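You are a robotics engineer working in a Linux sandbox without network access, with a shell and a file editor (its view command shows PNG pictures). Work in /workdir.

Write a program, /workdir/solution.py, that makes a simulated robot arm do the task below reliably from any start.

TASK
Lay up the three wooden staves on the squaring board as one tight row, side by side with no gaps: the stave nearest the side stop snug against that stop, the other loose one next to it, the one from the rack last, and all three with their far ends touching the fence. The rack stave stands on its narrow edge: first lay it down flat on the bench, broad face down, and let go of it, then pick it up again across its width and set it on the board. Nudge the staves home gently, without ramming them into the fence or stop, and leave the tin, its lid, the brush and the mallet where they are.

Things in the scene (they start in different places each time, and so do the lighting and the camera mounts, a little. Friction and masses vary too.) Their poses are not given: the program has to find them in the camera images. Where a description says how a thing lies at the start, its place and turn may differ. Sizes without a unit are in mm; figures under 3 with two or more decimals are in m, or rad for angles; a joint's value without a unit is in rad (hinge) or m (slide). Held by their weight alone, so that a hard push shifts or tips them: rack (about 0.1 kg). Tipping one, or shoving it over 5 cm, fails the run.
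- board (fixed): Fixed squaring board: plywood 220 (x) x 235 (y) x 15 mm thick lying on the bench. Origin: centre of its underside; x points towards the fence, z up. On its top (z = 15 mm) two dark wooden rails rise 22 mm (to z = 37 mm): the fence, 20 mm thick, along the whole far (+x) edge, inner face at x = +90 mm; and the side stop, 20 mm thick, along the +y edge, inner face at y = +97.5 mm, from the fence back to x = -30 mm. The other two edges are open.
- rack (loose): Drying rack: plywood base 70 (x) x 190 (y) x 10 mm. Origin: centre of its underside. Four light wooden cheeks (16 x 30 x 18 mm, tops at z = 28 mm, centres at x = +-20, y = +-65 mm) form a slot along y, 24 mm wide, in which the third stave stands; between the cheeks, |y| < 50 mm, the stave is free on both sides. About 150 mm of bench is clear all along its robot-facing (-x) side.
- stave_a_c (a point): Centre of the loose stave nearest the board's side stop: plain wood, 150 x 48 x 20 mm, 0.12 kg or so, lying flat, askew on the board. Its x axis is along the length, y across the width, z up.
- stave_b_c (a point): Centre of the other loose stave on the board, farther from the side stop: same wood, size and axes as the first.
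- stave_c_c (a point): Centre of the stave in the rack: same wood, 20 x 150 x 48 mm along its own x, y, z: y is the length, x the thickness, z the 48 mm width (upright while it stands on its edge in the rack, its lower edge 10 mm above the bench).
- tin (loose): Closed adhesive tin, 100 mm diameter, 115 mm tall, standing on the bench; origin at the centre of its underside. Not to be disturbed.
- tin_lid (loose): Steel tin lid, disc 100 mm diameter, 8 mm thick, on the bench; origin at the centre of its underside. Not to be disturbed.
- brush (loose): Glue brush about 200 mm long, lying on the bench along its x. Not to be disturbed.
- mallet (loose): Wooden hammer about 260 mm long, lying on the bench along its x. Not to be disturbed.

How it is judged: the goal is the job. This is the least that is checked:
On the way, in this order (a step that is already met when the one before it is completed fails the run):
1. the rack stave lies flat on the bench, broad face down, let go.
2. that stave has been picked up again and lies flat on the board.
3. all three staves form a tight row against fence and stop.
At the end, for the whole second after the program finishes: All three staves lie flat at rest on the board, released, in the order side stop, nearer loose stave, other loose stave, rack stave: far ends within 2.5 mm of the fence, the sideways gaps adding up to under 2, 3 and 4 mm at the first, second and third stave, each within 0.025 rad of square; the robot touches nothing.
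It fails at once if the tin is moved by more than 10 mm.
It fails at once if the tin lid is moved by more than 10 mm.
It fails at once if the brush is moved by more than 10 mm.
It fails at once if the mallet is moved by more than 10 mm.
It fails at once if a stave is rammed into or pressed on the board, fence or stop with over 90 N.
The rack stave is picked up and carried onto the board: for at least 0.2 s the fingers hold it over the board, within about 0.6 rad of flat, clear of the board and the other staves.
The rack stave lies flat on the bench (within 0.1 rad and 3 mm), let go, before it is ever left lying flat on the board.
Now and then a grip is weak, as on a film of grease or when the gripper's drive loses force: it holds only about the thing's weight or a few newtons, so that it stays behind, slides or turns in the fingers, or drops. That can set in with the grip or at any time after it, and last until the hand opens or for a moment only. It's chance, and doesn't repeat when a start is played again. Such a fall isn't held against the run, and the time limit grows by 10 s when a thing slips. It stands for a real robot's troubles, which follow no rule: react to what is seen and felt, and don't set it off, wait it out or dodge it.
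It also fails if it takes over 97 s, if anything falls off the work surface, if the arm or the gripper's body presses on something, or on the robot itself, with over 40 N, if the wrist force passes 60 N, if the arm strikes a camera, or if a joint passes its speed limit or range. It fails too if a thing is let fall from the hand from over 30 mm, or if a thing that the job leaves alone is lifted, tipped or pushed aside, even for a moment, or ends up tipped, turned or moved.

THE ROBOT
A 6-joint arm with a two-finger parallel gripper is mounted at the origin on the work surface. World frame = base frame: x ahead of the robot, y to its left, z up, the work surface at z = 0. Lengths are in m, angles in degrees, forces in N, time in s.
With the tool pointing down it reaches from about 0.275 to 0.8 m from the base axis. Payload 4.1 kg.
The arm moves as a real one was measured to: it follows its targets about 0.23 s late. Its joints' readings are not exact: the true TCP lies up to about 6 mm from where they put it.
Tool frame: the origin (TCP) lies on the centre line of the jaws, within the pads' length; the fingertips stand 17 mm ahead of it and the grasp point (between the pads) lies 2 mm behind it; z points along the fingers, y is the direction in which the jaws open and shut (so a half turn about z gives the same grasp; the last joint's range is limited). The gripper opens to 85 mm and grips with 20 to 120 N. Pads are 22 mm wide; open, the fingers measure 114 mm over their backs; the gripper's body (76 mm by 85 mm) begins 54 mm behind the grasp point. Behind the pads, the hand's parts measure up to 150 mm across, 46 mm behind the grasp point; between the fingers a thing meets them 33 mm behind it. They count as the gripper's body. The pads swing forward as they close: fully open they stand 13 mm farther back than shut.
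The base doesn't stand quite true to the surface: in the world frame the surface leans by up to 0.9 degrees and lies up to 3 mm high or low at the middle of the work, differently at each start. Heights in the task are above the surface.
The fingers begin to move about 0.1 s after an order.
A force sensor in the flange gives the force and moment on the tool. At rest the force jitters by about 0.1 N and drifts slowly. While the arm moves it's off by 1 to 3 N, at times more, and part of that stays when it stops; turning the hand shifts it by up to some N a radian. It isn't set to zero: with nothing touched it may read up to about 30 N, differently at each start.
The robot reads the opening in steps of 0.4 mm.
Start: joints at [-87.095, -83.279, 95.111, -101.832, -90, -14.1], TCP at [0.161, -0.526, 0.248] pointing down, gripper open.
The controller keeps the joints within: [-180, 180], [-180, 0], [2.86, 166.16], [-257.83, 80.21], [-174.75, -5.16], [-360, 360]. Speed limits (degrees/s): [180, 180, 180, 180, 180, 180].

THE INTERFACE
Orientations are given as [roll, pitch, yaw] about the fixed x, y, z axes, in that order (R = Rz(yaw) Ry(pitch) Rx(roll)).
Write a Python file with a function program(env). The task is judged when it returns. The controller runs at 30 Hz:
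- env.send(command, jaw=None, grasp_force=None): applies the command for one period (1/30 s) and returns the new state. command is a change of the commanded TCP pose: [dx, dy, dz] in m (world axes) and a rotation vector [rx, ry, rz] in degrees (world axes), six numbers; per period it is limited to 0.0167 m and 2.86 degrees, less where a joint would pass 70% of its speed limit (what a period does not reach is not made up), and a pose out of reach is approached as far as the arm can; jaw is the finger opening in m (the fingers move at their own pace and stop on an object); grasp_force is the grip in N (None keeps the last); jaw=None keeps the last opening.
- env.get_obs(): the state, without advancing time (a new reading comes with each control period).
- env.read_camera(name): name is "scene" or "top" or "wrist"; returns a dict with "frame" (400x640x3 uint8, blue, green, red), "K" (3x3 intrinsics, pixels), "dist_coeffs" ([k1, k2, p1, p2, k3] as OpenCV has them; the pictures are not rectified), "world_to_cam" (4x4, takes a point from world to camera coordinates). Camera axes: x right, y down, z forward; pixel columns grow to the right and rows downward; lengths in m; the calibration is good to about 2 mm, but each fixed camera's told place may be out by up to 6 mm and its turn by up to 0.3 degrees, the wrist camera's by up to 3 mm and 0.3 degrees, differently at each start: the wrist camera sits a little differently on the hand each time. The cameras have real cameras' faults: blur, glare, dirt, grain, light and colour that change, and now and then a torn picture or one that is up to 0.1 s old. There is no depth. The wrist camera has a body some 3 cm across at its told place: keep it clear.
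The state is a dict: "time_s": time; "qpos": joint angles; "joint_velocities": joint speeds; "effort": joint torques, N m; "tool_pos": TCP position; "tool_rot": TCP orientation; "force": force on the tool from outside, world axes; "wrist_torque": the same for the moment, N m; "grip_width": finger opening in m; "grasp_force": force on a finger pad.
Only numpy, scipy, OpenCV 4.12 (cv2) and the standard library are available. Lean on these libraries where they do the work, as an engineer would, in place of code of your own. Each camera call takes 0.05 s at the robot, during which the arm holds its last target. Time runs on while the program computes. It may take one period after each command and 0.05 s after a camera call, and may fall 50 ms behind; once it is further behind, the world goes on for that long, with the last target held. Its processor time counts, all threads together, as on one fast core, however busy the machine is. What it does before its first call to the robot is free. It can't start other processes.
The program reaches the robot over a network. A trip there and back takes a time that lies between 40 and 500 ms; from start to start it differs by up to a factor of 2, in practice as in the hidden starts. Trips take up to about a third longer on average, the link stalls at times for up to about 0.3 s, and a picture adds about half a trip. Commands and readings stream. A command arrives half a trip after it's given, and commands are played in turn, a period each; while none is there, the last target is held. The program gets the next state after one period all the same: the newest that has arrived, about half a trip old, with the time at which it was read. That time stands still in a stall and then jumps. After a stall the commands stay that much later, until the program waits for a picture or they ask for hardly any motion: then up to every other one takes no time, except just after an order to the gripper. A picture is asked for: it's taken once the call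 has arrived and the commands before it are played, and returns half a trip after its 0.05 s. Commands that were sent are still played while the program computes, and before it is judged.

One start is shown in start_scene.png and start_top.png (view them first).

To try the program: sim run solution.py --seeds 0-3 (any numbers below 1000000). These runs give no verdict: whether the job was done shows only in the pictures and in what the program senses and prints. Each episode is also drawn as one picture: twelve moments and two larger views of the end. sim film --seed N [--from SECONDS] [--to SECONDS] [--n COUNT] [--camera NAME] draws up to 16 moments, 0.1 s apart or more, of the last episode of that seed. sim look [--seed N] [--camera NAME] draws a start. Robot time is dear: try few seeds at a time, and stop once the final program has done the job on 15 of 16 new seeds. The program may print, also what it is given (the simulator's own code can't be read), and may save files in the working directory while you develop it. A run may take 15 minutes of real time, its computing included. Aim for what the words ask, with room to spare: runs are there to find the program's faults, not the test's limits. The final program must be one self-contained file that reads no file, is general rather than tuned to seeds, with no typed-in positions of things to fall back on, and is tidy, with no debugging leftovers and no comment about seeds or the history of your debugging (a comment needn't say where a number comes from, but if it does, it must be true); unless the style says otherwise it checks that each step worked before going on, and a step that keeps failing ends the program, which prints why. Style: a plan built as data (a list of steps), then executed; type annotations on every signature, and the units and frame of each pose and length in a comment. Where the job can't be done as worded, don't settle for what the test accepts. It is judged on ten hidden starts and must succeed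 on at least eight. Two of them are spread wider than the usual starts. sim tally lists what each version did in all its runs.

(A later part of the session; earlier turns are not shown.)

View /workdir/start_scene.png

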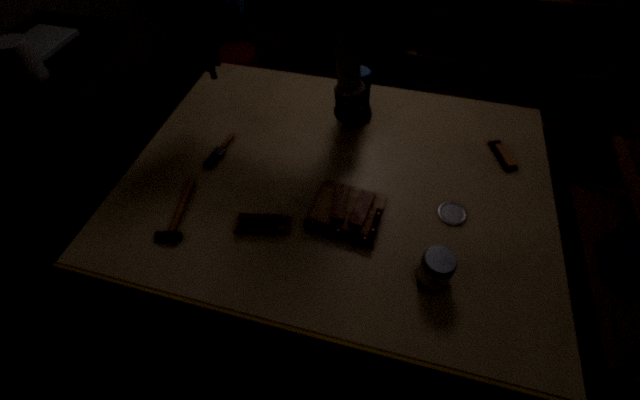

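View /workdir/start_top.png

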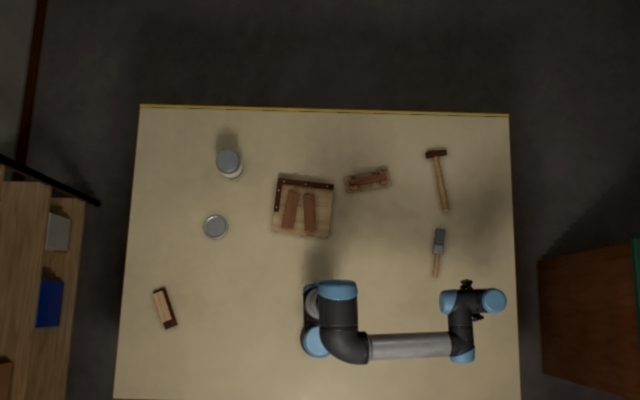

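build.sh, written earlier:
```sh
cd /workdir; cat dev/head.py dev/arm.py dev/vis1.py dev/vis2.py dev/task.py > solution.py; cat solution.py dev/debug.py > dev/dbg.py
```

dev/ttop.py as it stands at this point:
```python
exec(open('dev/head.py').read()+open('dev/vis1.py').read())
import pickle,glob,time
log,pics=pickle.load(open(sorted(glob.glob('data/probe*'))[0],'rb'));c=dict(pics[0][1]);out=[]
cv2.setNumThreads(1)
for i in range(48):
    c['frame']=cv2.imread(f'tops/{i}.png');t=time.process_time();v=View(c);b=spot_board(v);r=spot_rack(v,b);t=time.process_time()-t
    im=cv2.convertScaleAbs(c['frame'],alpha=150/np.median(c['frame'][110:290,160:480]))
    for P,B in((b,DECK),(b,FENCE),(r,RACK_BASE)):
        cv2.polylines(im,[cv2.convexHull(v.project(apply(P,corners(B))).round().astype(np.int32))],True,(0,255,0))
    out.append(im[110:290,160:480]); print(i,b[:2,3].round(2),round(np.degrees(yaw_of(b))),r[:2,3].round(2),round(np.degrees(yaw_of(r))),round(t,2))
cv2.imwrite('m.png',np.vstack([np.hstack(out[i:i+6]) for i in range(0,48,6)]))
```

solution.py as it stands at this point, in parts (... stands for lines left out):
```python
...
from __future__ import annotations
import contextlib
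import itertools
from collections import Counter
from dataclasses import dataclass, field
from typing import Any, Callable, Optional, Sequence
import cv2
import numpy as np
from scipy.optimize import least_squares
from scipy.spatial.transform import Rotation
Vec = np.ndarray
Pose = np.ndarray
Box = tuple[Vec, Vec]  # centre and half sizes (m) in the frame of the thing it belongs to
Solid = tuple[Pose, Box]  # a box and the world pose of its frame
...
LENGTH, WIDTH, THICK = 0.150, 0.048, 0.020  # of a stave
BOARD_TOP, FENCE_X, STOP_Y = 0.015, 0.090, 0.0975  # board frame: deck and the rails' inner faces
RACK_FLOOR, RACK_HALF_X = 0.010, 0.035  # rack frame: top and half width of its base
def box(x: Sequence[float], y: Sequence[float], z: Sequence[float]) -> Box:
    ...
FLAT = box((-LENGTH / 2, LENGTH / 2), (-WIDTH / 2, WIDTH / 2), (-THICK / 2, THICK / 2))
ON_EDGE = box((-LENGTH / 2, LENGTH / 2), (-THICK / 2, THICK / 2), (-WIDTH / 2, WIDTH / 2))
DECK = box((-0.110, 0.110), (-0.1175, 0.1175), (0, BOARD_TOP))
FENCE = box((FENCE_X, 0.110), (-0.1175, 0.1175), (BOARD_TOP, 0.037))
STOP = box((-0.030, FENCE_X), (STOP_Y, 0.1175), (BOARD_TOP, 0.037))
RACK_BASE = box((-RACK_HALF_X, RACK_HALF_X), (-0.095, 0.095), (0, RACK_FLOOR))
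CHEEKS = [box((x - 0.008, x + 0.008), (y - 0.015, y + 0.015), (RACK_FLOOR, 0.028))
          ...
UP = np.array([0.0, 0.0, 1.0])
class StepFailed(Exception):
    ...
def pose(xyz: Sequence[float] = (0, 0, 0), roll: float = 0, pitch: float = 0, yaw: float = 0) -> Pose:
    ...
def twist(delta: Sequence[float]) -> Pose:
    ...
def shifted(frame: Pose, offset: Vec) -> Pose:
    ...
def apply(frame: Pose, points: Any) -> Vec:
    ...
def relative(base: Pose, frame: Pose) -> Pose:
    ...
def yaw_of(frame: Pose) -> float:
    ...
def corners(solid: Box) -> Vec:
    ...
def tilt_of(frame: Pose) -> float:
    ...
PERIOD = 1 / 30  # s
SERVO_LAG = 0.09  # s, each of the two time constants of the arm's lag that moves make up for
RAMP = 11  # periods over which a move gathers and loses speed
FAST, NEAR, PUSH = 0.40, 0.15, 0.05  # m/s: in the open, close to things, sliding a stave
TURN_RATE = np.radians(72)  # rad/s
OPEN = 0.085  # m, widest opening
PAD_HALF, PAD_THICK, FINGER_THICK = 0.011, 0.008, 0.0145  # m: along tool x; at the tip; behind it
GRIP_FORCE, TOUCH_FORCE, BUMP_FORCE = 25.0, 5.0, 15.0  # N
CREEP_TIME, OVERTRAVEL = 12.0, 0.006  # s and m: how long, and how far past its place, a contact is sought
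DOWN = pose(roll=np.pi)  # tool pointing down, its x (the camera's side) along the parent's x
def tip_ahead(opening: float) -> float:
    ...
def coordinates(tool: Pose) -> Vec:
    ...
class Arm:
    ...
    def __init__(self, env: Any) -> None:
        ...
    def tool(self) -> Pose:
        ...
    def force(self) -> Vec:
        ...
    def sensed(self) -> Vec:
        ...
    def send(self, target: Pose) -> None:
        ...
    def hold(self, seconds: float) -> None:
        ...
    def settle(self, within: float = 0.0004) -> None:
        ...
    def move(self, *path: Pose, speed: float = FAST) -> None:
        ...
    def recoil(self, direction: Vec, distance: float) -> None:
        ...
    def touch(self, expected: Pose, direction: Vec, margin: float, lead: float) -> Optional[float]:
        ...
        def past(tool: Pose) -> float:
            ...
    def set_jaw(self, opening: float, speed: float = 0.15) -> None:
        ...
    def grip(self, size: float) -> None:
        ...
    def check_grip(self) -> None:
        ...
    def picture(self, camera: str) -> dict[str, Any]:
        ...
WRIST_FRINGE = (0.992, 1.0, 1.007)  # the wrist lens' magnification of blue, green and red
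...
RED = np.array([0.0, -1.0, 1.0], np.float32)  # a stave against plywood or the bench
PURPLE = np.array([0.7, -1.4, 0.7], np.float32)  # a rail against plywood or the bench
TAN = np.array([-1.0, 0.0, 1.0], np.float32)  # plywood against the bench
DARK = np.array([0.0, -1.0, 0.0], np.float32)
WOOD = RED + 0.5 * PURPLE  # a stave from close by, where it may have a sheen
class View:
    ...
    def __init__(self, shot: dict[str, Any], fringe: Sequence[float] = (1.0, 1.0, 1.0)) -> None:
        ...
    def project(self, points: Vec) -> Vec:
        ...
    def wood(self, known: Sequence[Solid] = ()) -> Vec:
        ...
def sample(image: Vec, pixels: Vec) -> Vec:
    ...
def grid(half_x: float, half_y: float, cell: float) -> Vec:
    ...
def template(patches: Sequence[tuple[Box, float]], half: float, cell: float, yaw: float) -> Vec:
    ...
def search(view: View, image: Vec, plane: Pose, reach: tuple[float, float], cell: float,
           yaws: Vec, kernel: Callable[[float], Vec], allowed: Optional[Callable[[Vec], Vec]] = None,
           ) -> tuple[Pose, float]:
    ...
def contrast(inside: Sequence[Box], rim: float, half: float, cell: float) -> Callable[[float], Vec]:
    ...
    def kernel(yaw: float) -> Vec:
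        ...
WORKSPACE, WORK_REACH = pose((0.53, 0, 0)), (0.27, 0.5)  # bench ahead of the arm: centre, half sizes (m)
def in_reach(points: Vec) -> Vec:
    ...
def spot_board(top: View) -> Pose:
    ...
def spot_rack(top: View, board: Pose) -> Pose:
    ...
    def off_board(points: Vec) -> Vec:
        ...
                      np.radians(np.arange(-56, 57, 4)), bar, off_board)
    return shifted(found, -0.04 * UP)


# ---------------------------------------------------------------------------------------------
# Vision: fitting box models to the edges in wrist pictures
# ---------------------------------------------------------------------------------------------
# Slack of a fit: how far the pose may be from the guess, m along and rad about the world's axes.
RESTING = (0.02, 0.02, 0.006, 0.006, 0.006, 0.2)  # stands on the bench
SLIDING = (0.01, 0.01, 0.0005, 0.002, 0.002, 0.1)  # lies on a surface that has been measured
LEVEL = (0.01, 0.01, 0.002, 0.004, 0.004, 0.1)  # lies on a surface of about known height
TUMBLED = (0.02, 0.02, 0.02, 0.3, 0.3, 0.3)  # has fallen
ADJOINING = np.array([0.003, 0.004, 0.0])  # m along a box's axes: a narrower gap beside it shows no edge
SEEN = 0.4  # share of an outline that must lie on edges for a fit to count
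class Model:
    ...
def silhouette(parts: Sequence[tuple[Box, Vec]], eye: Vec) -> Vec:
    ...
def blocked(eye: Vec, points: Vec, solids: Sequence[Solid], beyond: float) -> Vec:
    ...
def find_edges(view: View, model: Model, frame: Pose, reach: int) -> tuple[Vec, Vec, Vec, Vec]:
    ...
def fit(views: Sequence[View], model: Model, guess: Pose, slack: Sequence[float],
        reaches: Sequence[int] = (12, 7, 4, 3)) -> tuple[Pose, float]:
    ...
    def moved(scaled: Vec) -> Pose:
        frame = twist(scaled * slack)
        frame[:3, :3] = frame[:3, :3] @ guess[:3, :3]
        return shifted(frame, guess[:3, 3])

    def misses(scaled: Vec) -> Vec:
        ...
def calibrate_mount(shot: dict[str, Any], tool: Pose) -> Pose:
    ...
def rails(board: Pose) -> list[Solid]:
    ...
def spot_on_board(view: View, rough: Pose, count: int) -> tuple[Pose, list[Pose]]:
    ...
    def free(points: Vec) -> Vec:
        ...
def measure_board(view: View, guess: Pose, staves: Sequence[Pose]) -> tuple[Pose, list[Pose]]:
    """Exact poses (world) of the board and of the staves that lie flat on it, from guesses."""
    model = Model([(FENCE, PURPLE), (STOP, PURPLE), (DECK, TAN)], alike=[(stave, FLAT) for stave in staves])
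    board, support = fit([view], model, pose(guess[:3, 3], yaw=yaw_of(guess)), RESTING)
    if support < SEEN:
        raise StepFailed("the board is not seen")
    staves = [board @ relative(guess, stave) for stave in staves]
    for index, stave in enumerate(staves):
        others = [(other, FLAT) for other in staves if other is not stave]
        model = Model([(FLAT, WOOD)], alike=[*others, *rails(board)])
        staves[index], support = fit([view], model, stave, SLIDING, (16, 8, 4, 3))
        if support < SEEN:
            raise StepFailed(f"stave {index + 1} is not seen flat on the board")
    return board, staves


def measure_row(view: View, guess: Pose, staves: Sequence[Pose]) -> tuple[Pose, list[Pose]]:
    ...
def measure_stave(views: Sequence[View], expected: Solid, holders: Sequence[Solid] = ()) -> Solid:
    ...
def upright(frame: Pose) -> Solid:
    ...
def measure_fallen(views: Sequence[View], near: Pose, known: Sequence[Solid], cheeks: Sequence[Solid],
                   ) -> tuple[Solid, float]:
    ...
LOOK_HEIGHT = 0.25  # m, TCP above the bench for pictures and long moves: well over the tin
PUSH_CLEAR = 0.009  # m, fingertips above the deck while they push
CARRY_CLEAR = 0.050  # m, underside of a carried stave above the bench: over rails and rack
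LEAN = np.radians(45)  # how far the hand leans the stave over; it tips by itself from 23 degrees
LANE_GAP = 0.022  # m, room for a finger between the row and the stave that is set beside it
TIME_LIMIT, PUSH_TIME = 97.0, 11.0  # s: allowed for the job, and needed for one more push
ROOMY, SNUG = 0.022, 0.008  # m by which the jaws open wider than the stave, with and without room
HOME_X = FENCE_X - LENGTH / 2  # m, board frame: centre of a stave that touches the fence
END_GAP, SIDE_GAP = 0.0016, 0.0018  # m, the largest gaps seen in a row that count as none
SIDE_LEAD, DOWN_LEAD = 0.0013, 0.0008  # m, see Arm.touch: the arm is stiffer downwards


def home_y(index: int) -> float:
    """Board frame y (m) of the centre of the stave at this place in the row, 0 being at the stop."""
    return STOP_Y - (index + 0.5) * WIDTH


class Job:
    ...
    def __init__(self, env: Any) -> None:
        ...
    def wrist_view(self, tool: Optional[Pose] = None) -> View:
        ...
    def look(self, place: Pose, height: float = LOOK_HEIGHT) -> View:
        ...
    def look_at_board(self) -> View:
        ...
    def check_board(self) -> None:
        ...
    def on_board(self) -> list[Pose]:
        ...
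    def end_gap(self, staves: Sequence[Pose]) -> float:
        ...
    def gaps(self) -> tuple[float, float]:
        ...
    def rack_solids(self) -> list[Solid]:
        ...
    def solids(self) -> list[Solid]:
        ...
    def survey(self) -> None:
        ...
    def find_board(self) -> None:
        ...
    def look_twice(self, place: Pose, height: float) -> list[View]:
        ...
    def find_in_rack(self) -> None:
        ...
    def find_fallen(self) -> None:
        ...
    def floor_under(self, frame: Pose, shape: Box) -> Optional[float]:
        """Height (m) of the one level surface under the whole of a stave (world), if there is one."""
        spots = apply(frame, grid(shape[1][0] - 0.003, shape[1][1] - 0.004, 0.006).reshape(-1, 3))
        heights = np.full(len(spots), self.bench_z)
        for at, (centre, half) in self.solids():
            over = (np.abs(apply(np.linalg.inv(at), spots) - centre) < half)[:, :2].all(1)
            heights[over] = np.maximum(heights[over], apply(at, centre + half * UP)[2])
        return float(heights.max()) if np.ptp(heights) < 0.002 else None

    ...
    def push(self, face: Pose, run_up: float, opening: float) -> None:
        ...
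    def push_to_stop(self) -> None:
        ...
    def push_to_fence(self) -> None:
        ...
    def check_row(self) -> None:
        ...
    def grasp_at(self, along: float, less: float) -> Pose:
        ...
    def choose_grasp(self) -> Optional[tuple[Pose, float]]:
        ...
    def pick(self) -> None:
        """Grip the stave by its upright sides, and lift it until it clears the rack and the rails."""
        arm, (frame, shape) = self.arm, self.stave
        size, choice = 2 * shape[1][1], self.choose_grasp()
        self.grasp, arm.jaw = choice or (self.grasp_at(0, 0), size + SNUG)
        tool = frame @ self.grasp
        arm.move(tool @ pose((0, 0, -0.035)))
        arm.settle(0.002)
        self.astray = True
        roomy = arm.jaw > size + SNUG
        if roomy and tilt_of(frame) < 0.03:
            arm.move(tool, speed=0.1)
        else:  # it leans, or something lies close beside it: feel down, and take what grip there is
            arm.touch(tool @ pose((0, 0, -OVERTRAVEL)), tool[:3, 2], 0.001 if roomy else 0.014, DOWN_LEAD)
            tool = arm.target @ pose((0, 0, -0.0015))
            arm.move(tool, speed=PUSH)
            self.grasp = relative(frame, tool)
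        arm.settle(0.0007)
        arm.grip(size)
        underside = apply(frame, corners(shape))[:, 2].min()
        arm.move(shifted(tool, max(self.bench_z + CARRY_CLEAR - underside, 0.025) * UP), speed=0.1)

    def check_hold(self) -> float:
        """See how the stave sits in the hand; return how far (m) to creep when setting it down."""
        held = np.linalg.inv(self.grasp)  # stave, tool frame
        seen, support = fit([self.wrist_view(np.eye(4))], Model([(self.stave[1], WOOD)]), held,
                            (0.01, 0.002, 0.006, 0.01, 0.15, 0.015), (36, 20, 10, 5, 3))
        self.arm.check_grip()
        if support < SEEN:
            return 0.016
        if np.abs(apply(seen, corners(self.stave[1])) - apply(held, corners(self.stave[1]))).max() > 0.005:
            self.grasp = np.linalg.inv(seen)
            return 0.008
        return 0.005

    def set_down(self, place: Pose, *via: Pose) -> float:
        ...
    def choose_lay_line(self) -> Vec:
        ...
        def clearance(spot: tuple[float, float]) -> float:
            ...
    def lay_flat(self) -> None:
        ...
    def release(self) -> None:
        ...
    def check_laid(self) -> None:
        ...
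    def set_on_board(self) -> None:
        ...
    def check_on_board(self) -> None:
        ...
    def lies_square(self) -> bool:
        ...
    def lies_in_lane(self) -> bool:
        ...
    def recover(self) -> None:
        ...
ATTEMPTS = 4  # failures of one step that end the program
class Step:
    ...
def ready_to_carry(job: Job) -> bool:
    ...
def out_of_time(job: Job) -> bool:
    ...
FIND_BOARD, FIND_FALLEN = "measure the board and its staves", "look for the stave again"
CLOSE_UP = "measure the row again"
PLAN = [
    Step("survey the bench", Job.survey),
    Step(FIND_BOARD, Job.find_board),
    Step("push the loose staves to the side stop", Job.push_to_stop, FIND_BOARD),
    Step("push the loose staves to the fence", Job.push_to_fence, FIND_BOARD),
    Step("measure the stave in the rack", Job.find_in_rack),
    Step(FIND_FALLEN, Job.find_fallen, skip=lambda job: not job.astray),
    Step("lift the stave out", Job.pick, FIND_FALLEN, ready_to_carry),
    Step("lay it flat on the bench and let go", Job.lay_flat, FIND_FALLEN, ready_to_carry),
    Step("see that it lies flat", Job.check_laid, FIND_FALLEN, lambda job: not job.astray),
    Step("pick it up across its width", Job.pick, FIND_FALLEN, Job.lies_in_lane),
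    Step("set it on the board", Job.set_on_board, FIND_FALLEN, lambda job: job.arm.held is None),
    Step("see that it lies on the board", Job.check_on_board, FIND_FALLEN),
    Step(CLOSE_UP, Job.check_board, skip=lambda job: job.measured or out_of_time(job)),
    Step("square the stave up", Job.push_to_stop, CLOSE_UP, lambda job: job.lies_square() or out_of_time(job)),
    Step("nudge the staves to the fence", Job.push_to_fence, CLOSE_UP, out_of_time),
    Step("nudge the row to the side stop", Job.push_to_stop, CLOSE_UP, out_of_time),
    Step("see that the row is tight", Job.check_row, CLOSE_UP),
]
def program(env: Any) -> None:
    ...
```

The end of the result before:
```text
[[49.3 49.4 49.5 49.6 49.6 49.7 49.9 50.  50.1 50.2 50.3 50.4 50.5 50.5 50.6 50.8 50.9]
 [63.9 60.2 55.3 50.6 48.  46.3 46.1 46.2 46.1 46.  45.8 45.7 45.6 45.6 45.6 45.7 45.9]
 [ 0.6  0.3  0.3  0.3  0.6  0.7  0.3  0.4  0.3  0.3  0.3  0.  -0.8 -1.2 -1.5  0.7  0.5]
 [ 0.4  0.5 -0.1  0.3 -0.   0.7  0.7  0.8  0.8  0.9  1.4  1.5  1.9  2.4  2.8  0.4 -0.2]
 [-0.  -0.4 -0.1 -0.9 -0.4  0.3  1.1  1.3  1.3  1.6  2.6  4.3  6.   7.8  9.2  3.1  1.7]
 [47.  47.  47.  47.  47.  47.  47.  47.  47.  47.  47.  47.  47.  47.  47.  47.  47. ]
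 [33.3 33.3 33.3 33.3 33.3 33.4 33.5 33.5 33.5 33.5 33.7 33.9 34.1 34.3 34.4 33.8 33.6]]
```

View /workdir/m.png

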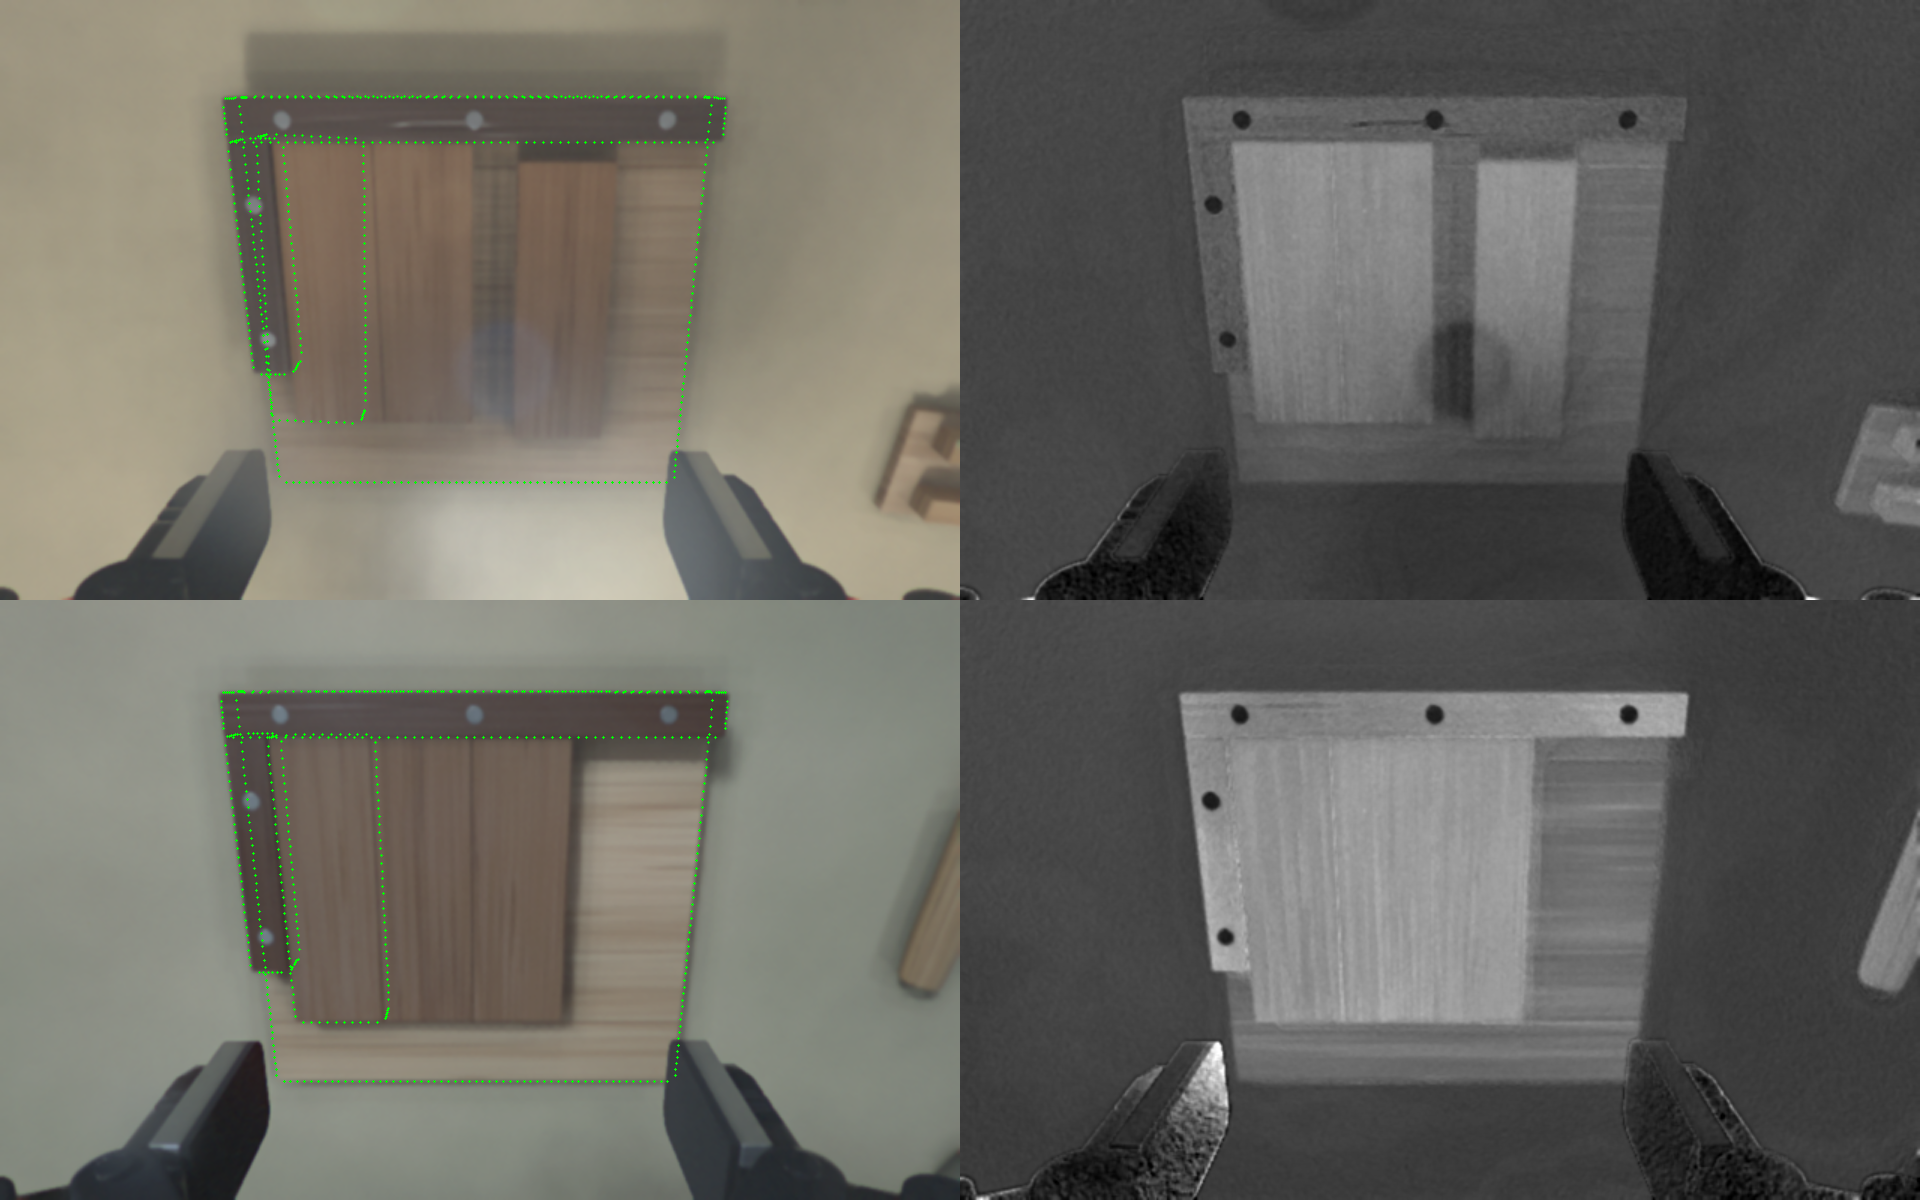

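```bash
cd /workdir; python3 - <<'E'
exec(open('dev/ed.py').read())
rep(V,('''        frame = twist(scaled * slack)
        frame[:3, :3] = frame[:3, :3] @ guess[:3, :3]
        return shifted(frame, guess[:3, 3])
''','''        return guess @ twist(scaled * slack)
'''),
("m along and rad about the world's axes.","m along and rad about the guess's own axes."),
("LEVEL =","IN_ROW = (0.01, 0.0003, 0.0005, 0.002, 0.002, 0.002)  # has been squared, and has a neighbour outside it\nIN_HAND = (0.01, 0.002, 0.006, 0.01, 0.15, 0.015)  # may have slid or turned between the pads\nLEVEL ="),
('''        staves[index], support = fit([view], model, stave, SLIDING, (16, 8, 4, 3))
''','''        local = relative(board, stave)
        squared = index < len(staves) - 1 and abs(local[1, 3] - home_y(index)) < 0.002 and abs(local[1, 0]) < 0.015
        staves[index], support = fit([view], model, stave, IN_ROW if squared else SLIDING, (16, 8, 4, 3))
'''))
s=open(T).read();a=s.index("def home_y");b=s.index("class Job");h=s[a:b];open(T,'w').write(s[:a]+s[b:])
open('dev/head.py','a').write("\n"+h.rstrip()+"\n\n")
rep(T,('''held,
                            (0.01, 0.002, 0.006, 0.01, 0.15, 0.015), (36''','''held, IN_HAND,
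                            (36'''),
(".max() > 0.005:",".max() > 0.007:"),
("            return 0.008\n        return 0.005","            return 0.009\n        return 0.007"),
('''        roomy = arm.jaw > size + SNUG
        if roomy and tilt_of''','''        if arm.jaw > size + SNUG and tilt_of'''),
("0.001 if roomy else 0.014","0.014"),
('''        spots = apply(frame, grid(shape[1][0] - 0.003, shape[1][1] - 0.004, 0.006).reshape(-1, 3))''',
'''        rim = 0.002 if shape is FLAT else -0.004  # m: a flat one may lean on a neighbour, a slot is no prop
        spots = apply(frame, grid(shape[1][0] - 0.003, shape[1][1] + rim, 0.002).reshape(-1, 3))'''))
E
sh dev/build.sh; cat solution.py
```

```text
"""Lay up three staves as one tight row on the squaring board.

Units are metres, radians, newtons and seconds. A Pose is a 4x4 matrix that takes points from a
thing's own frame to the world (= robot base) frame, unless its comment names another frame.
A stave's frame has its origin at the centre, x along the length and z up, however it lies.
"""
from __future__ import annotations

import contextlib
import itertools
from collections import Counter
from dataclasses import dataclass, field
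from typing import Any, Callable, Optional, Sequence

import cv2
import numpy as np
from scipy.optimize import least_squares
from scipy.spatial.transform import Rotation

Vec = np.ndarray
Pose = np.ndarray
Box = tuple[Vec, Vec]  # centre and half sizes (m) in the frame of the thing it belongs to
Solid = tuple[Pose, Box]  # a box and the world pose of its frame

# ---------------------------------------------------------------------------------------------
# Geometry of the things (m)
# ---------------------------------------------------------------------------------------------
LENGTH, WIDTH, THICK = 0.150, 0.048, 0.020  # of a stave
BOARD_TOP, FENCE_X, STOP_Y = 0.015, 0.090, 0.0975  # board frame: deck and the rails' inner faces
RACK_FLOOR, RACK_HALF_X = 0.010, 0.035  # rack frame: top and half width of its base


def box(x: Sequence[float], y: Sequence[float], z: Sequence[float]) -> Box:
    """Box from its (low, high) limits (m) on each axis."""
    limits = np.array([x, y, z], float)
    return limits.mean(1), np.abs(limits[:, 1] - limits[:, 0]) / 2


FLAT = box((-LENGTH / 2, LENGTH / 2), (-WIDTH / 2, WIDTH / 2), (-THICK / 2, THICK / 2))
ON_EDGE = box((-LENGTH / 2, LENGTH / 2), (-THICK / 2, THICK / 2), (-WIDTH / 2, WIDTH / 2))
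DECK = box((-0.110, 0.110), (-0.1175, 0.1175), (0, BOARD_TOP))
FENCE = box((FENCE_X, 0.110), (-0.1175, 0.1175), (BOARD_TOP, 0.037))
STOP = box((-0.030, FENCE_X), (STOP_Y, 0.1175), (BOARD_TOP, 0.037))
RACK_BASE = box((-RACK_HALF_X, RACK_HALF_X), (-0.095, 0.095), (0, RACK_FLOOR))
CHEEKS = [box((x - 0.008, x + 0.008), (y - 0.015, y + 0.015), (RACK_FLOOR, 0.028))
          for x in (-0.020, 0.020) for y in (-0.065, 0.065)]
UP = np.array([0.0, 0.0, 1.0])


class StepFailed(Exception):
    """A step's check did not pass; the message says why."""


def pose(xyz: Sequence[float] = (0, 0, 0), roll: float = 0, pitch: float = 0, yaw: float = 0) -> Pose:
    """Pose from a position (m) and angles (rad) about the fixed x, y, z axes."""
    matrix = np.eye(4)
    matrix[:3, :3] = Rotation.from_euler("xyz", [roll, pitch, yaw]).as_matrix()
    matrix[:3, 3] = xyz
    return matrix


def twist(delta: Sequence[float]) -> Pose:
    """Pose from a translation (m) followed by a rotation vector (rad)."""
    matrix = np.eye(4)
    matrix[:3, :3] = cv2.Rodrigues(np.array(delta[3:], float))[0]
    matrix[:3, 3] = delta[:3]
    return matrix


def shifted(frame: Pose, offset: Vec) -> Pose:
    """The pose moved by an offset (m, world axes)."""
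    moved = frame.copy()
    moved[:3, 3] += offset
    return moved


def apply(frame: Pose, points: Any) -> Vec:
    """Points (m) of a frame, expressed in its parent frame."""
    return np.asarray(points, float) @ frame[:3, :3].T + frame[:3, 3]


def relative(base: Pose, frame: Pose) -> Pose:
    """A world pose expressed in the frame `base`."""
    return np.linalg.inv(base) @ frame


def yaw_of(frame: Pose) -> float:
    """Heading (rad) of the frame's x axis about the parent's z."""
    return float(np.arctan2(frame[1, 0], frame[0, 0]))


def corners(solid: Box) -> Vec:
    """The box's eight corners (m) in its thing's frame."""
    return solid[0] + solid[1] * np.array(list(itertools.product((-1, 1), repeat=3)))


def tilt_of(frame: Pose) -> float:
    """Angle (rad) between the frame's z axis and the parent's."""
    return float(np.arccos(np.clip(frame[2, 2], -1, 1)))


def home_y(index: int) -> float:
    """Board frame y (m) of the centre of the stave at this place in the row, 0 being at the stop."""
    return STOP_Y - (index + 0.5) * WIDTH


# ---------------------------------------------------------------------------------------------
# The arm
# ---------------------------------------------------------------------------------------------
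PERIOD = 1 / 30  # s
SERVO_LAG = 0.09  # s, each of the two time constants of the arm's lag that moves make up for
RAMP = 11  # periods over which a move gathers and loses speed
FAST, NEAR, PUSH = 0.40, 0.15, 0.05  # m/s: in the open, close to things, sliding a stave
TURN_RATE = np.radians(72)  # rad/s
OPEN = 0.085  # m, widest opening
PAD_HALF, PAD_THICK, FINGER_THICK = 0.011, 0.008, 0.0145  # m: along tool x; at the tip; behind it
GRIP_FORCE, TOUCH_FORCE, BUMP_FORCE = 25.0, 5.0, 15.0  # N
CREEP_TIME, OVERTRAVEL = 12.0, 0.006  # s and m: how long, and how far past its place, a contact is sought
DOWN = pose(roll=np.pi)  # tool pointing down, its x (the camera's side) along the parent's x


def tip_ahead(opening: float) -> float:
    """How far (m) the fingertips stand ahead of the TCP: the pads swing on 57.5 mm links."""
    return float(np.sqrt(0.0575 ** 2 - (opening / 2 - 0.0057) ** 2)) - 0.0398


def coordinates(tool: Pose) -> Vec:
    """Position (m) and roll, pitch, yaw (rad) of a tool pose, counted from pointing down."""
    return np.r_[tool[:3, 3], Rotation.from_matrix((tool @ DOWN)[:3, :3]).as_euler("xyz")]


class Arm:
    """Smooth, force-guarded moves of the TCP; all poses are in the world frame."""

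    def __init__(self, env: Any) -> None:
        self.env = env
        self.state = env.get_obs()
        self.target = self.tool  # the commanded pose
        self.jaw = OPEN  # m, the commanded opening
        self.held: Optional[float] = None  # m, the size of what the fingers should be holding

    @property
    def tool(self) -> Pose:
        return pose(self.state["tool_pos"], *np.radians(self.state["tool_rot"]))

    @property
    def force(self) -> Vec:
        """The force reading (N) in world axes."""
        return np.array(self.state["force"], float)

    @property
    def sensed(self) -> Vec:
        """The force reading (N) in tool axes, where the sensor's offset stays nearly the same."""
        return self.force @ self.tool[:3, :3]

    def send(self, target: Pose) -> None:
        """Command a pose for one period, or as much of the way there as a period allows."""
        step = target[:3, 3] - self.target[:3, 3]
        turn = Rotation.from_matrix(target[:3, :3] @ self.target[:3, :3].T).as_rotvec()
        share = 1 / max(1.0, np.linalg.norm(step) / 0.0165, np.linalg.norm(turn) / np.radians(2.8))
        step, turn = share * step, share * turn
        self.target = shifted(self.target, step)
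        self.target[:3, :3] = Rotation.from_rotvec(turn).as_matrix() @ self.target[:3, :3]
        self.state = self.env.send([*step, *np.degrees(turn)], jaw=float(self.jaw), grasp_force=GRIP_FORCE)

    def hold(self, seconds: float) -> None:
        for _ in range(round(seconds / PERIOD)):
            self.send(self.target)

    def settle(self, within: float = 0.0004) -> None:
        """Wait until the TCP is within a distance (m) of its target; make up for a lost motion."""
        goal = self.target
        for _ in range(3):
            for _ in range(40):
                error = relative(goal, self.tool)
                turn = Rotation.from_matrix(error[:3, :3]).magnitude()
                if np.linalg.norm(error[:3, 3]) < within and turn < 4 * within:
                    return
                self.send(goal)
            if np.abs(self.state["joint_velocities"]).max() < 0.5:
                self.target = self.tool
                self.move(goal, speed=PUSH)
        raise StepFailed("the arm does not reach its target")

    def move(self, *path: Pose, speed: float = FAST) -> None:
        """Go through the poses in straight lines with rounded corners, at a speed in m/s."""
        knots = np.array([coordinates(tool) for tool in (self.target, *path)])
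        legs = np.diff(knots, axis=0)
        spans = np.maximum(np.linalg.norm(legs[:, :3], axis=1) / speed,
                           np.linalg.norm(legs[:, 3:], axis=1) / TURN_RATE)
        times = np.r_[0, np.cumsum(np.maximum(spans, PERIOD))]
        ticks = np.arange(-RAMP, np.ceil(times[-1] / PERIOD) + RAMP + 1) * PERIOD
        window = np.sin(np.pi * (np.arange(RAMP) + 0.5) / RAMP)
        route = np.stack([np.convolve(np.interp(ticks, times, column), window / window.sum(), "valid")
                          for column in knots.T], 1)
        velocity = np.gradient(route, PERIOD, axis=0)
        route += 2 * SERVO_LAG * velocity + SERVO_LAG ** 2 * np.gradient(velocity, PERIOD, axis=0)
        recent = [self.sensed]
        for row in route[1:-1]:
            self.send(pose(row[:3], *row[3:]) @ DOWN)
            recent = [*recent[-RAMP:], self.sensed]
            if np.linalg.norm(recent[-1] - recent[0]) > BUMP_FORCE:
                self.recoil(self.tool[:3, :3] @ (recent[-1] - recent[0]), 0.003)
                raise StepFailed("the hand met an unexpected resistance")
            self.check_grip()
        while not np.allclose(self.target, path[-1], atol=1e-7):
            self.send(path[-1])

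    def recoil(self, direction: Vec, distance: float) -> None:
        """Take the target at once to a distance (m) from where the TCP is, along a world direction."""
        goal = shifted(self.tool, distance * direction / np.linalg.norm(direction))
        for _ in range(6):
            self.send(goal)

    def touch(self, expected: Pose, direction: Vec, margin: float, lead: float) -> Optional[float]:
        """Go along a unit direction (world) until something resists, about at the expected pose.

        It moves steadily until `margin` (m) short, then creeps with the target never more
        than `lead` (m) ahead of the reported TCP, which bounds the force however late the link is.
        Returns how far (m) past the expected pose the contact came, or None if there was none.
        """
        def past(tool: Pose) -> float:
            return float((tool[:3, 3] - expected[:3, 3]) @ direction)

        free = self.force
        self.move(shifted(expected, -margin * direction), speed=PUSH)
        self.hold(0.2)
        rest = self.force if (free - self.force) @ direction < TOUCH_FORCE else free
        for _ in range(round(CREEP_TIME / PERIOD)):
            reached = past(self.tool)
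            if (rest - self.force) @ direction > TOUCH_FORCE:
                self.send(shifted(expected, (reached - 0.0005) * direction))
                self.hold(0.25)
                return reached
            if reached > OVERTRAVEL:
                break
            self.send(shifted(expected, max(past(self.target), reached + lead) * direction))
            self.check_grip()
        return None

    def set_jaw(self, opening: float, speed: float = 0.15) -> None:
        """Bring the fingers to an opening (m) at a speed (m/s), or as far as they go, and wait."""
        start = float(self.state["grip_width"])
        for self.jaw in np.linspace(start, opening, 2 + int(abs(opening - start) / speed / PERIOD))[1:]:
            self.send(self.target)
        for _ in range(30):
            if abs(self.state["grip_width"] - opening) < 0.002:
                break
            self.send(self.target)

    def grip(self, size: float) -> None:
        """Close the fingers on a thing of a known size (m), and check that they hold it firmly."""
        self.set_jaw(size + 0.004)
        self.jaw, firm = 0.0, 0
        for _ in range(40):
            self.send(self.target)
            firm = firm + 1 if self.state["grasp_force"] > 0.5 * GRIP_FORCE else 0
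            if firm >= 4:
                break
        if abs(self.state["grip_width"] - size) > 0.004:
            raise StepFailed(f"the fingers closed to {1e3 * self.state['grip_width']:.0f} mm, not on the stave")
        if firm < 4:
            raise StepFailed("the grip is weak")
        self.held = size

    def check_grip(self) -> None:
        if self.held is not None and self.state["grip_width"] < self.held - 0.006:
            self.held = None
            raise StepFailed("the stave slipped out of the fingers")

    def picture(self, camera: str) -> dict[str, Any]:
        shot = self.env.read_camera(camera)
        self.state = self.env.get_obs()
        return shot


# ---------------------------------------------------------------------------------------------
# Vision: pictures, and the coarse search by templates
# ---------------------------------------------------------------------------------------------
WRIST_FRINGE = (0.992, 1.0, 1.007)  # the wrist lens' magnification of blue, green and red
# Cues: weights on the logarithms of blue, green and red. All but DARK are blind to shadows.
RED = np.array([0.0, -1.0, 1.0], np.float32)  # a stave against plywood or the bench
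PURPLE = np.array([0.7, -1.4, 0.7], np.float32)  # a rail against plywood or the bench
TAN = np.array([-1.0, 0.0, 1.0], np.float32)  # plywood against the bench
DARK = np.array([0.0, -1.0, 0.0], np.float32)
WOOD = RED + 0.5 * PURPLE  # a stave from close by, where it may have a sheen


class View:
    """One picture with its calibration; `fringe` is the lens' magnification of each colour."""

    def __init__(self, shot: dict[str, Any], fringe: Sequence[float] = (1.0, 1.0, 1.0)) -> None:
        self.K = np.array(shot["K"], float)
        self.dist = np.array(shot["dist_coeffs"], float).ravel()
        self.camera = np.linalg.inv(np.array(shot["world_to_cam"], float))  # camera pose, world
        self.fingers: list[Solid] = []  # the parts of the hand that are in the picture
        clean = cv2.medianBlur(np.ascontiguousarray(shot["frame"]), 3).astype(np.float32)
        height, width = clean.shape[:2]
        clean = cv2.merge([
            cv2.warpAffine(channel, cv2.getRotationMatrix2D((width / 2, height / 2), 0, 1 / scale),
                           (width, height), borderMode=cv2.BORDER_REPLICATE)
            for channel, scale in zip(cv2.split(clean), fringe)])
        floor = 0.04 * float(np.median(clean[::4, ::4])) + 1.0  # calms the logarithm in the darks
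        self.colour = np.log(cv2.GaussianBlur(clean, (0, 0), 0.7) + floor)

    def project(self, points: Vec) -> Vec:
        """Pixels (column, row) of world points (m)."""
        local = (points - self.camera[:3, 3]) @ self.camera[:3, :3]
        depth = np.maximum(local[..., 2], 1e-3)
        x, y = np.clip(local[..., 0] / depth, -1.5, 1.5), np.clip(local[..., 1] / depth, -1.5, 1.5)
        k1, k2, p1, p2, k3 = self.dist
        r2 = x * x + y * y
        gain = 1 + r2 * (k1 + r2 * (k2 + r2 * k3))
        u = x * gain + 2 * p1 * x * y + p2 * (r2 + 2 * x * x)
        v = y * gain + p1 * (r2 + 2 * y * y) + 2 * p2 * x * y
        return np.stack([self.K[0, 0] * u + self.K[0, 2], self.K[1, 1] * v + self.K[1, 2]], -1)

    def wood(self, known: Sequence[Solid] = ()) -> Vec:
        """The picture's WOOD cue, with the hand and known solids (world) painted over as background."""
< truncated lines 320-778 >
...t meets the staves once they
        are home, with x the way of the push. The fingers come down `run_up` (m) before that.
        """
        arm = self.arm
        home = self.board @ face @ pose((-PAD_HALF, 0, PUSH_CLEAR + tip_ahead(opening))) @ DOWN
        direction = home[:3, 0]
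        start = shifted(home, -(run_up + 0.009) * direction)
        arm.jaw = opening
        arm.move(shifted(start, 0.03 * UP))
        arm.settle(0.002)
        arm.move(start, speed=0.1)
        arm.settle(0.001)
        past = arm.touch(home, direction, 0.004, SIDE_LEAD)
        arm.move(shifted(arm.target, -0.004 * direction), speed=PUSH)
        if past is None:
            raise StepFailed("the staves met nothing")

    def push_to_stop(self) -> None:
        """Square the whole row against the side stop, pushing on the outermost stave."""
        staves = self.on_board()
        face_y = STOP_Y - len(staves) * WIDTH
        run_up = face_y - apply(staves[-1], corners(FLAT))[:, 1].min()
        middle = np.clip(staves[-1][0, 3], -0.010, HOME_X)
        self.push(pose((middle, face_y, BOARD_TOP), yaw=np.pi / 2), max(run_up, 0), OPEN)
        self.row = [self.board @ pose((stave[0, 3], home_y(index), BOARD_TOP + THICK / 2))
                    for index, stave in enumerate(staves)]
        self.closed = len(staves) == 3 and self.end_gap(staves) < END_GAP
        self.check_board()
        if self.gaps()[1] > 0.004:
            raise StepFailed(f"the row stands {1e3 * self.gaps()[1]:.1f} mm off the side stop")

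    def push_to_fence(self) -> None:
        """Bring every stave up to the fence, two neighbours at a time, a finger behind each."""
        for first in reversed(range(len(self.row) - 1)):
            pair = self.on_board()[first:first + 2]
            if self.end_gap(pair) < END_GAP:
                continue
            rears = [apply(stave, (-LENGTH / 2, 0, 0))[1] for stave in pair]
            rearmost = min(apply(stave, corners(FLAT))[:, 0].min() for stave in pair)
            opening = min(rears[0] - rears[1] - PAD_THICK, OPEN)
            self.push(pose((FENCE_X - LENGTH, np.mean(rears), BOARD_TOP)), FENCE_X - LENGTH - rearmost, opening)
            for index, stave in enumerate(pair, first):
                self.row[index] = self.board @ shifted(stave, np.array([HOME_X - stave[0, 3], 0, 0]))
            self.check_board()
            seen = max(stave[0, 3] for stave in self.on_board()[first:first + 2])
            self.seen_home = float(np.clip(seen, HOME_X - 0.002, HOME_X + 0.001))
        if self.gaps()[0] > END_GAP:
            raise StepFailed(f"a stave stands {1e3 * self.gaps()[0]:.1f} mm off the fence")

    def check_row(self) -> None:
        end, side = self.gaps()
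        if end > END_GAP or side > SIDE_GAP:
            raise StepFailed(f"gaps remain: {1e3 * end:.1f} mm at the fence, {1e3 * side:.1f} mm sideways")
        print(f"The row is tight: gaps seen {1e3 * end:.1f} mm at the fence, {1e3 * side:.1f} mm sideways.")

    # --- handling the rack stave -------------------------------------------------------------
    def grasp_at(self, along: float, less: float) -> Pose:
        """Tool pose (stave frame) `along` (m) from the middle, `less` (m) short of the deepest grip."""
        half = self.stave[1][1]
        depth = min(0.020, 2 * half[2] - 0.005) - less
        return pose((along, 0, half[2] - depth + tip_ahead(2 * half[1]))) @ DOWN

    def choose_grasp(self) -> Optional[tuple[Pose, float]]:
        """Tool pose (stave frame) and opening (m) that straddle the stave clear of everything else."""
        size = 2 * self.stave[1][1][1]
        solids = [*self.solids(), (pose(self.bench_z * UP), box((-1, 1), (-1, 1), (-1, -0.003)))]
        for room, less, along in itertools.product((ROOMY, SNUG), (0, 0.004, 0.008), (0, 0.02, -0.02)):
            grasp, reach = self.grasp_at(along, less), (size + room) / 2 + FINGER_THICK
            fingers = apply(self.stave[0] @ grasp, list(itertools.product(
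                (-PAD_HALF, 0, PAD_HALF), (-reach, -size / 2, size / 2, reach), (0, tip_ahead(size) + 0.001))))
            if not any((np.abs(apply(np.linalg.inv(at), fingers) - centre) < half).all(1).any()
                       for at, (centre, half) in solids):
                return grasp, size + room
        return None

    def pick(self) -> None:
        """Grip the stave by its upright sides, and lift it until it clears the rack and the rails."""
        arm, (frame, shape) = self.arm, self.stave
        size, choice = 2 * shape[1][1], self.choose_grasp()
        self.grasp, arm.jaw = choice or (self.grasp_at(0, 0), size + SNUG)
        tool = frame @ self.grasp
        arm.move(tool @ pose((0, 0, -0.035)))
        arm.settle(0.002)
        self.astray = True
        if arm.jaw > size + SNUG and tilt_of(frame) < 0.03:
            arm.move(tool, speed=0.1)
        else:  # it leans, or something lies close beside it: feel down, and take what grip there is
            arm.touch(tool @ pose((0, 0, -OVERTRAVEL)), tool[:3, 2], 0.014, DOWN_LEAD)
            tool = arm.target @ pose((0, 0, -0.0015))
            arm.move(tool, speed=PUSH)
            self.grasp = relative(frame, tool)
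        arm.settle(0.0007)
        arm.grip(size)
        underside = apply(frame, corners(shape))[:, 2].min()
        arm.move(shifted(tool, max(self.bench_z + CARRY_CLEAR - underside, 0.025) * UP), speed=0.1)

    def check_hold(self) -> float:
        """See how the stave sits in the hand; return how far (m) to creep when setting it down."""
        held = np.linalg.inv(self.grasp)  # stave, tool frame
        seen, support = fit([self.wrist_view(np.eye(4))], Model([(self.stave[1], WOOD)]), held, IN_HAND,
                            (36, 20, 10, 5, 3))
        self.arm.check_grip()
        if support < SEEN:
            return 0.016
        if np.abs(apply(seen, corners(self.stave[1])) - apply(held, corners(self.stave[1]))).max() > 0.007:
            self.grasp = np.linalg.inv(seen)
            return 0.009
        return 0.007

    def set_down(self, place: Pose, *via: Pose) -> float:
        """Carry the stave through poses to a place (world) and lower it until it touches.

        Returns how much lower (m) than the place it came to rest.
        """
        self.arm.move(*(stave @ self.grasp for stave in (*via, shifted(place, 0.025 * UP))), speed=0.25)
        margin = self.check_hold()
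        lower = self.arm.touch(place @ self.grasp, -UP, margin, DOWN_LEAD)
        if lower is None or lower > 0.003:  # it may have slid up the pads: give the fingertips room
            lower = 0.0 if lower is None else 0.003
            self.arm.move(shifted(place, -lower * UP) @ self.grasp, speed=PUSH)
        return lower

    def choose_lay_line(self) -> Vec:
        """Middle (m, world) of the line along the rack for the stave's edge, clear of the board."""
        def clearance(spot: tuple[float, float]) -> float:
            swept = grid(0.032, LENGTH / 2, 0.004).reshape(-1, 3) + (spot[0] + 0.017, spot[1], 0)
            outside = np.abs(apply(relative(self.board, self.rack), swept)[:, :2]) - DECK[1][:2]
            return min(float(outside.max(1).min()), 0.015)

        # Rack frame (m): as near as leaves the hand room to draw away, and with it between the cheeks.
        spots = itertools.product((-0.130, -0.123), (0, 0.013, -0.013, 0.026, -0.026))
        return apply(self.rack, (*max(spots, key=clearance), 0))

    def lay_flat(self) -> None:
        """Lay the held stave on its broad face on the clear bench in front of the rack."""
        arm, shape = self.arm, self.stave[1]
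        lifted = arm.target @ np.linalg.inv(self.grasp)
        side = np.copysign(1, relative(self.rack, lifted)[1, 0])
        heading = yaw_of(self.rack) + side * np.pi / 2
        edge = pose((*self.choose_lay_line()[:2], self.bench_z), yaw=heading)
        flat = edge @ pose((0, -side * WIDTH / 2, THICK / 2))
        clear = pose((*(flat[:2, 3] + lifted[:2, 3]) / 2, lifted[2, 3]), yaw=heading)
        if shape is FLAT:
            lower = self.set_down(flat, clear)
            self.release()
        else:
            # Its edge goes on the bench with the hand leaning towards the rack. The jaws then open
            # slowly and draw away, so that it sinks along the lower finger on to its broad face.
            lower = self.set_down(edge @ pose(roll=side * LEAN) @ pose((0, side * THICK / 2, WIDTH / 2)), clear)
            arm.held = None
            arm.set_jaw(0.041, speed=0.04)
            arm.move(shifted(arm.target, 0.038 * self.rack[:3, 0]), speed=0.04)
        self.bench_z -= np.clip(lower, -0.003, 0.003)
        self.stave = (shifted(flat, (self.bench_z - edge[2, 3]) * UP), FLAT)

    def release(self) -> None:
        self.arm.held = None
        self.arm.set_jaw(WIDTH + SNUG, speed=0.05)

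    def check_laid(self) -> None:
        self.stave = measure_stave(self.look_twice(self.stave[0], 0.18), self.stave)
        underside = self.stave[0][2, 3] - THICK / 2
        if abs(underside - self.bench_z) > 0.007:
            raise StepFailed("the stave does not lie flat on the bench")
        self.bench_z, self.astray, self.laid = underside, False, True

    def set_on_board(self) -> None:
        """Set the held stave beside the row, coming in over the board's open edges."""
        lifted = self.arm.target @ np.linalg.inv(self.grasp)
        lane_y = home_y(2) - LANE_GAP
        place = self.board @ pose((HOME_X - 0.011, lane_y, BOARD_TOP + THICK / 2))
        height = self.board[2, 3] + CARRY_CLEAR + THICK / 2
        via = [pose((*place[:2, 3], height), yaw=yaw_of(place))]
        if relative(self.board, lifted)[1, 3] > 0.1:  # go round behind the row, not over it
            for y, yaw in ((lane_y, yaw_of(place)), (0.1, (yaw_of(place) + yaw_of(lifted)) / 2)):
                spot = apply(self.board, (-0.14, y, 0))[:2]
                via.insert(0, pose((*spot * max(1.0, 0.30 / np.linalg.norm(spot)), height), yaw=yaw))
        self.set_down(place, *via)
        self.release()
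        self.stave, self.placed = (place, FLAT), True

    def check_on_board(self) -> None:
        local = relative(self.board, self.stave[0])
        guess = self.board @ pose((*local[:2, 3], BOARD_TOP + THICK / 2), yaw=np.arctan(local[1, 0] / local[0, 0]))
        self.board, self.row = measure_row(self.look_at_board(), self.board, [*self.row, guess])
        self.astray, self.measured = False, True

    def lies_square(self) -> bool:
        """Whether the outermost stave is near and square enough to be pushed from its end."""
        return abs(yaw_of(self.on_board()[-1])) < 0.07 and self.gaps()[1] < LANE_GAP + 0.015

    def lies_in_lane(self) -> bool:
        """Whether the rack stave lies flat beside the row, set there or else too close to be gripped."""
        local = relative(self.board, self.stave[0])
        return (self.laid and self.stave[1] is FLAT and tilt_of(local) < 0.06 and abs(local[0, 0]) > 0.9
                and abs(local[2, 3] - BOARD_TOP - THICK / 2) < 0.006 and abs(local[0, 3]) < 0.06
                and -0.1 < local[1, 3] < 0 and (self.placed or self.choose_grasp() is None))

    def recover(self) -> None:
        """After a failed step: set down whatever is still held, let go, and note where that was."""
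        arm, self.measured = self.arm, False
        if self.astray and arm.jaw == 0.0:
            self.stave = (arm.tool @ np.linalg.inv(self.grasp), self.stave[1])
        arm.hold(0.3)
        if arm.held is not None:
            underside = apply(self.stave[0], corners(self.stave[1]))[:, 2].min()
            drop = max(underside - self.bench_z, 0.0)
            arm.held = None
            with contextlib.suppress(StepFailed):
                arm.touch(shifted(arm.target, -drop * UP), -UP, drop, DOWN_LEAD)
        if arm.jaw == 0.0:
            arm.set_jaw(min(max(float(arm.state["grip_width"]), THICK) + 0.010, OPEN))


# ---------------------------------------------------------------------------------------------
# The plan
# ---------------------------------------------------------------------------------------------
ATTEMPTS = 4  # failures of one step that end the program


@dataclass(frozen=True)
class Step:
    """An action that checks its own result, when to skip it, and where to resume if it fails."""
    name: str
    action: Callable[[Job], None]
    resume_at: Optional[str] = None  # by default the step itself
    skip: Callable[[Job], bool] = field(default=lambda job: False)


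def ready_to_carry(job: Job) -> bool:
    return job.laid and job.stave[1] is FLAT


def out_of_time(job: Job) -> bool:
    """Whether the row has been closed once and too little time is left to nudge it again."""
    return job.closed and job.arm.state["time_s"] > TIME_LIMIT - PUSH_TIME


FIND_BOARD, FIND_FALLEN = "measure the board and its staves", "look for the stave again"
CLOSE_UP = "measure the row again"
PLAN = [
    Step("survey the bench", Job.survey),
    Step(FIND_BOARD, Job.find_board),
    Step("push the loose staves to the side stop", Job.push_to_stop, FIND_BOARD),
    Step("push the loose staves to the fence", Job.push_to_fence, FIND_BOARD),
    Step("measure the stave in the rack", Job.find_in_rack),
    Step(FIND_FALLEN, Job.find_fallen, skip=lambda job: not job.astray),
    Step("lift the stave out", Job.pick, FIND_FALLEN, ready_to_carry),
    Step("lay it flat on the bench and let go", Job.lay_flat, FIND_FALLEN, ready_to_carry),
    Step("see that it lies flat", Job.check_laid, FIND_FALLEN, lambda job: not job.astray),
    Step("pick it up across its width", Job.pick, FIND_FALLEN, Job.lies_in_lane),
    Step("set it on the board", Job.set_on_board, FIND_FALLEN, lambda job: job.arm.held is None),
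    Step("see that it lies on the board", Job.check_on_board, FIND_FALLEN),
    Step(CLOSE_UP, Job.check_board, skip=lambda job: job.measured or out_of_time(job)),
    Step("square the stave up", Job.push_to_stop, CLOSE_UP, lambda job: job.lies_square() or out_of_time(job)),
    Step("nudge the staves to the fence", Job.push_to_fence, CLOSE_UP, out_of_time),
    Step("nudge the row to the side stop", Job.push_to_stop, CLOSE_UP, out_of_time),
    Step("see that the row is tight", Job.check_row, CLOSE_UP),
]


def program(env: Any) -> None:
    job, names, failures, index = Job(env), [step.name for step in PLAN], Counter[str](), 0
    while index < len(PLAN):
        step = PLAN[index]
        try:
            if not step.skip(job):
                step.action(job)
            index += 1
        except StepFailed as reason:
            failures[step.name] += 1
            print(f"{job.arm.state['time_s']:.1f} s: could not {step.name}: {reason}.")
            job.recover()
            if failures[step.name] == ATTEMPTS:
                print(f"Giving up after {ATTEMPTS} attempts.")
                return
            index = names.index(step.resume_at or step.name)
```

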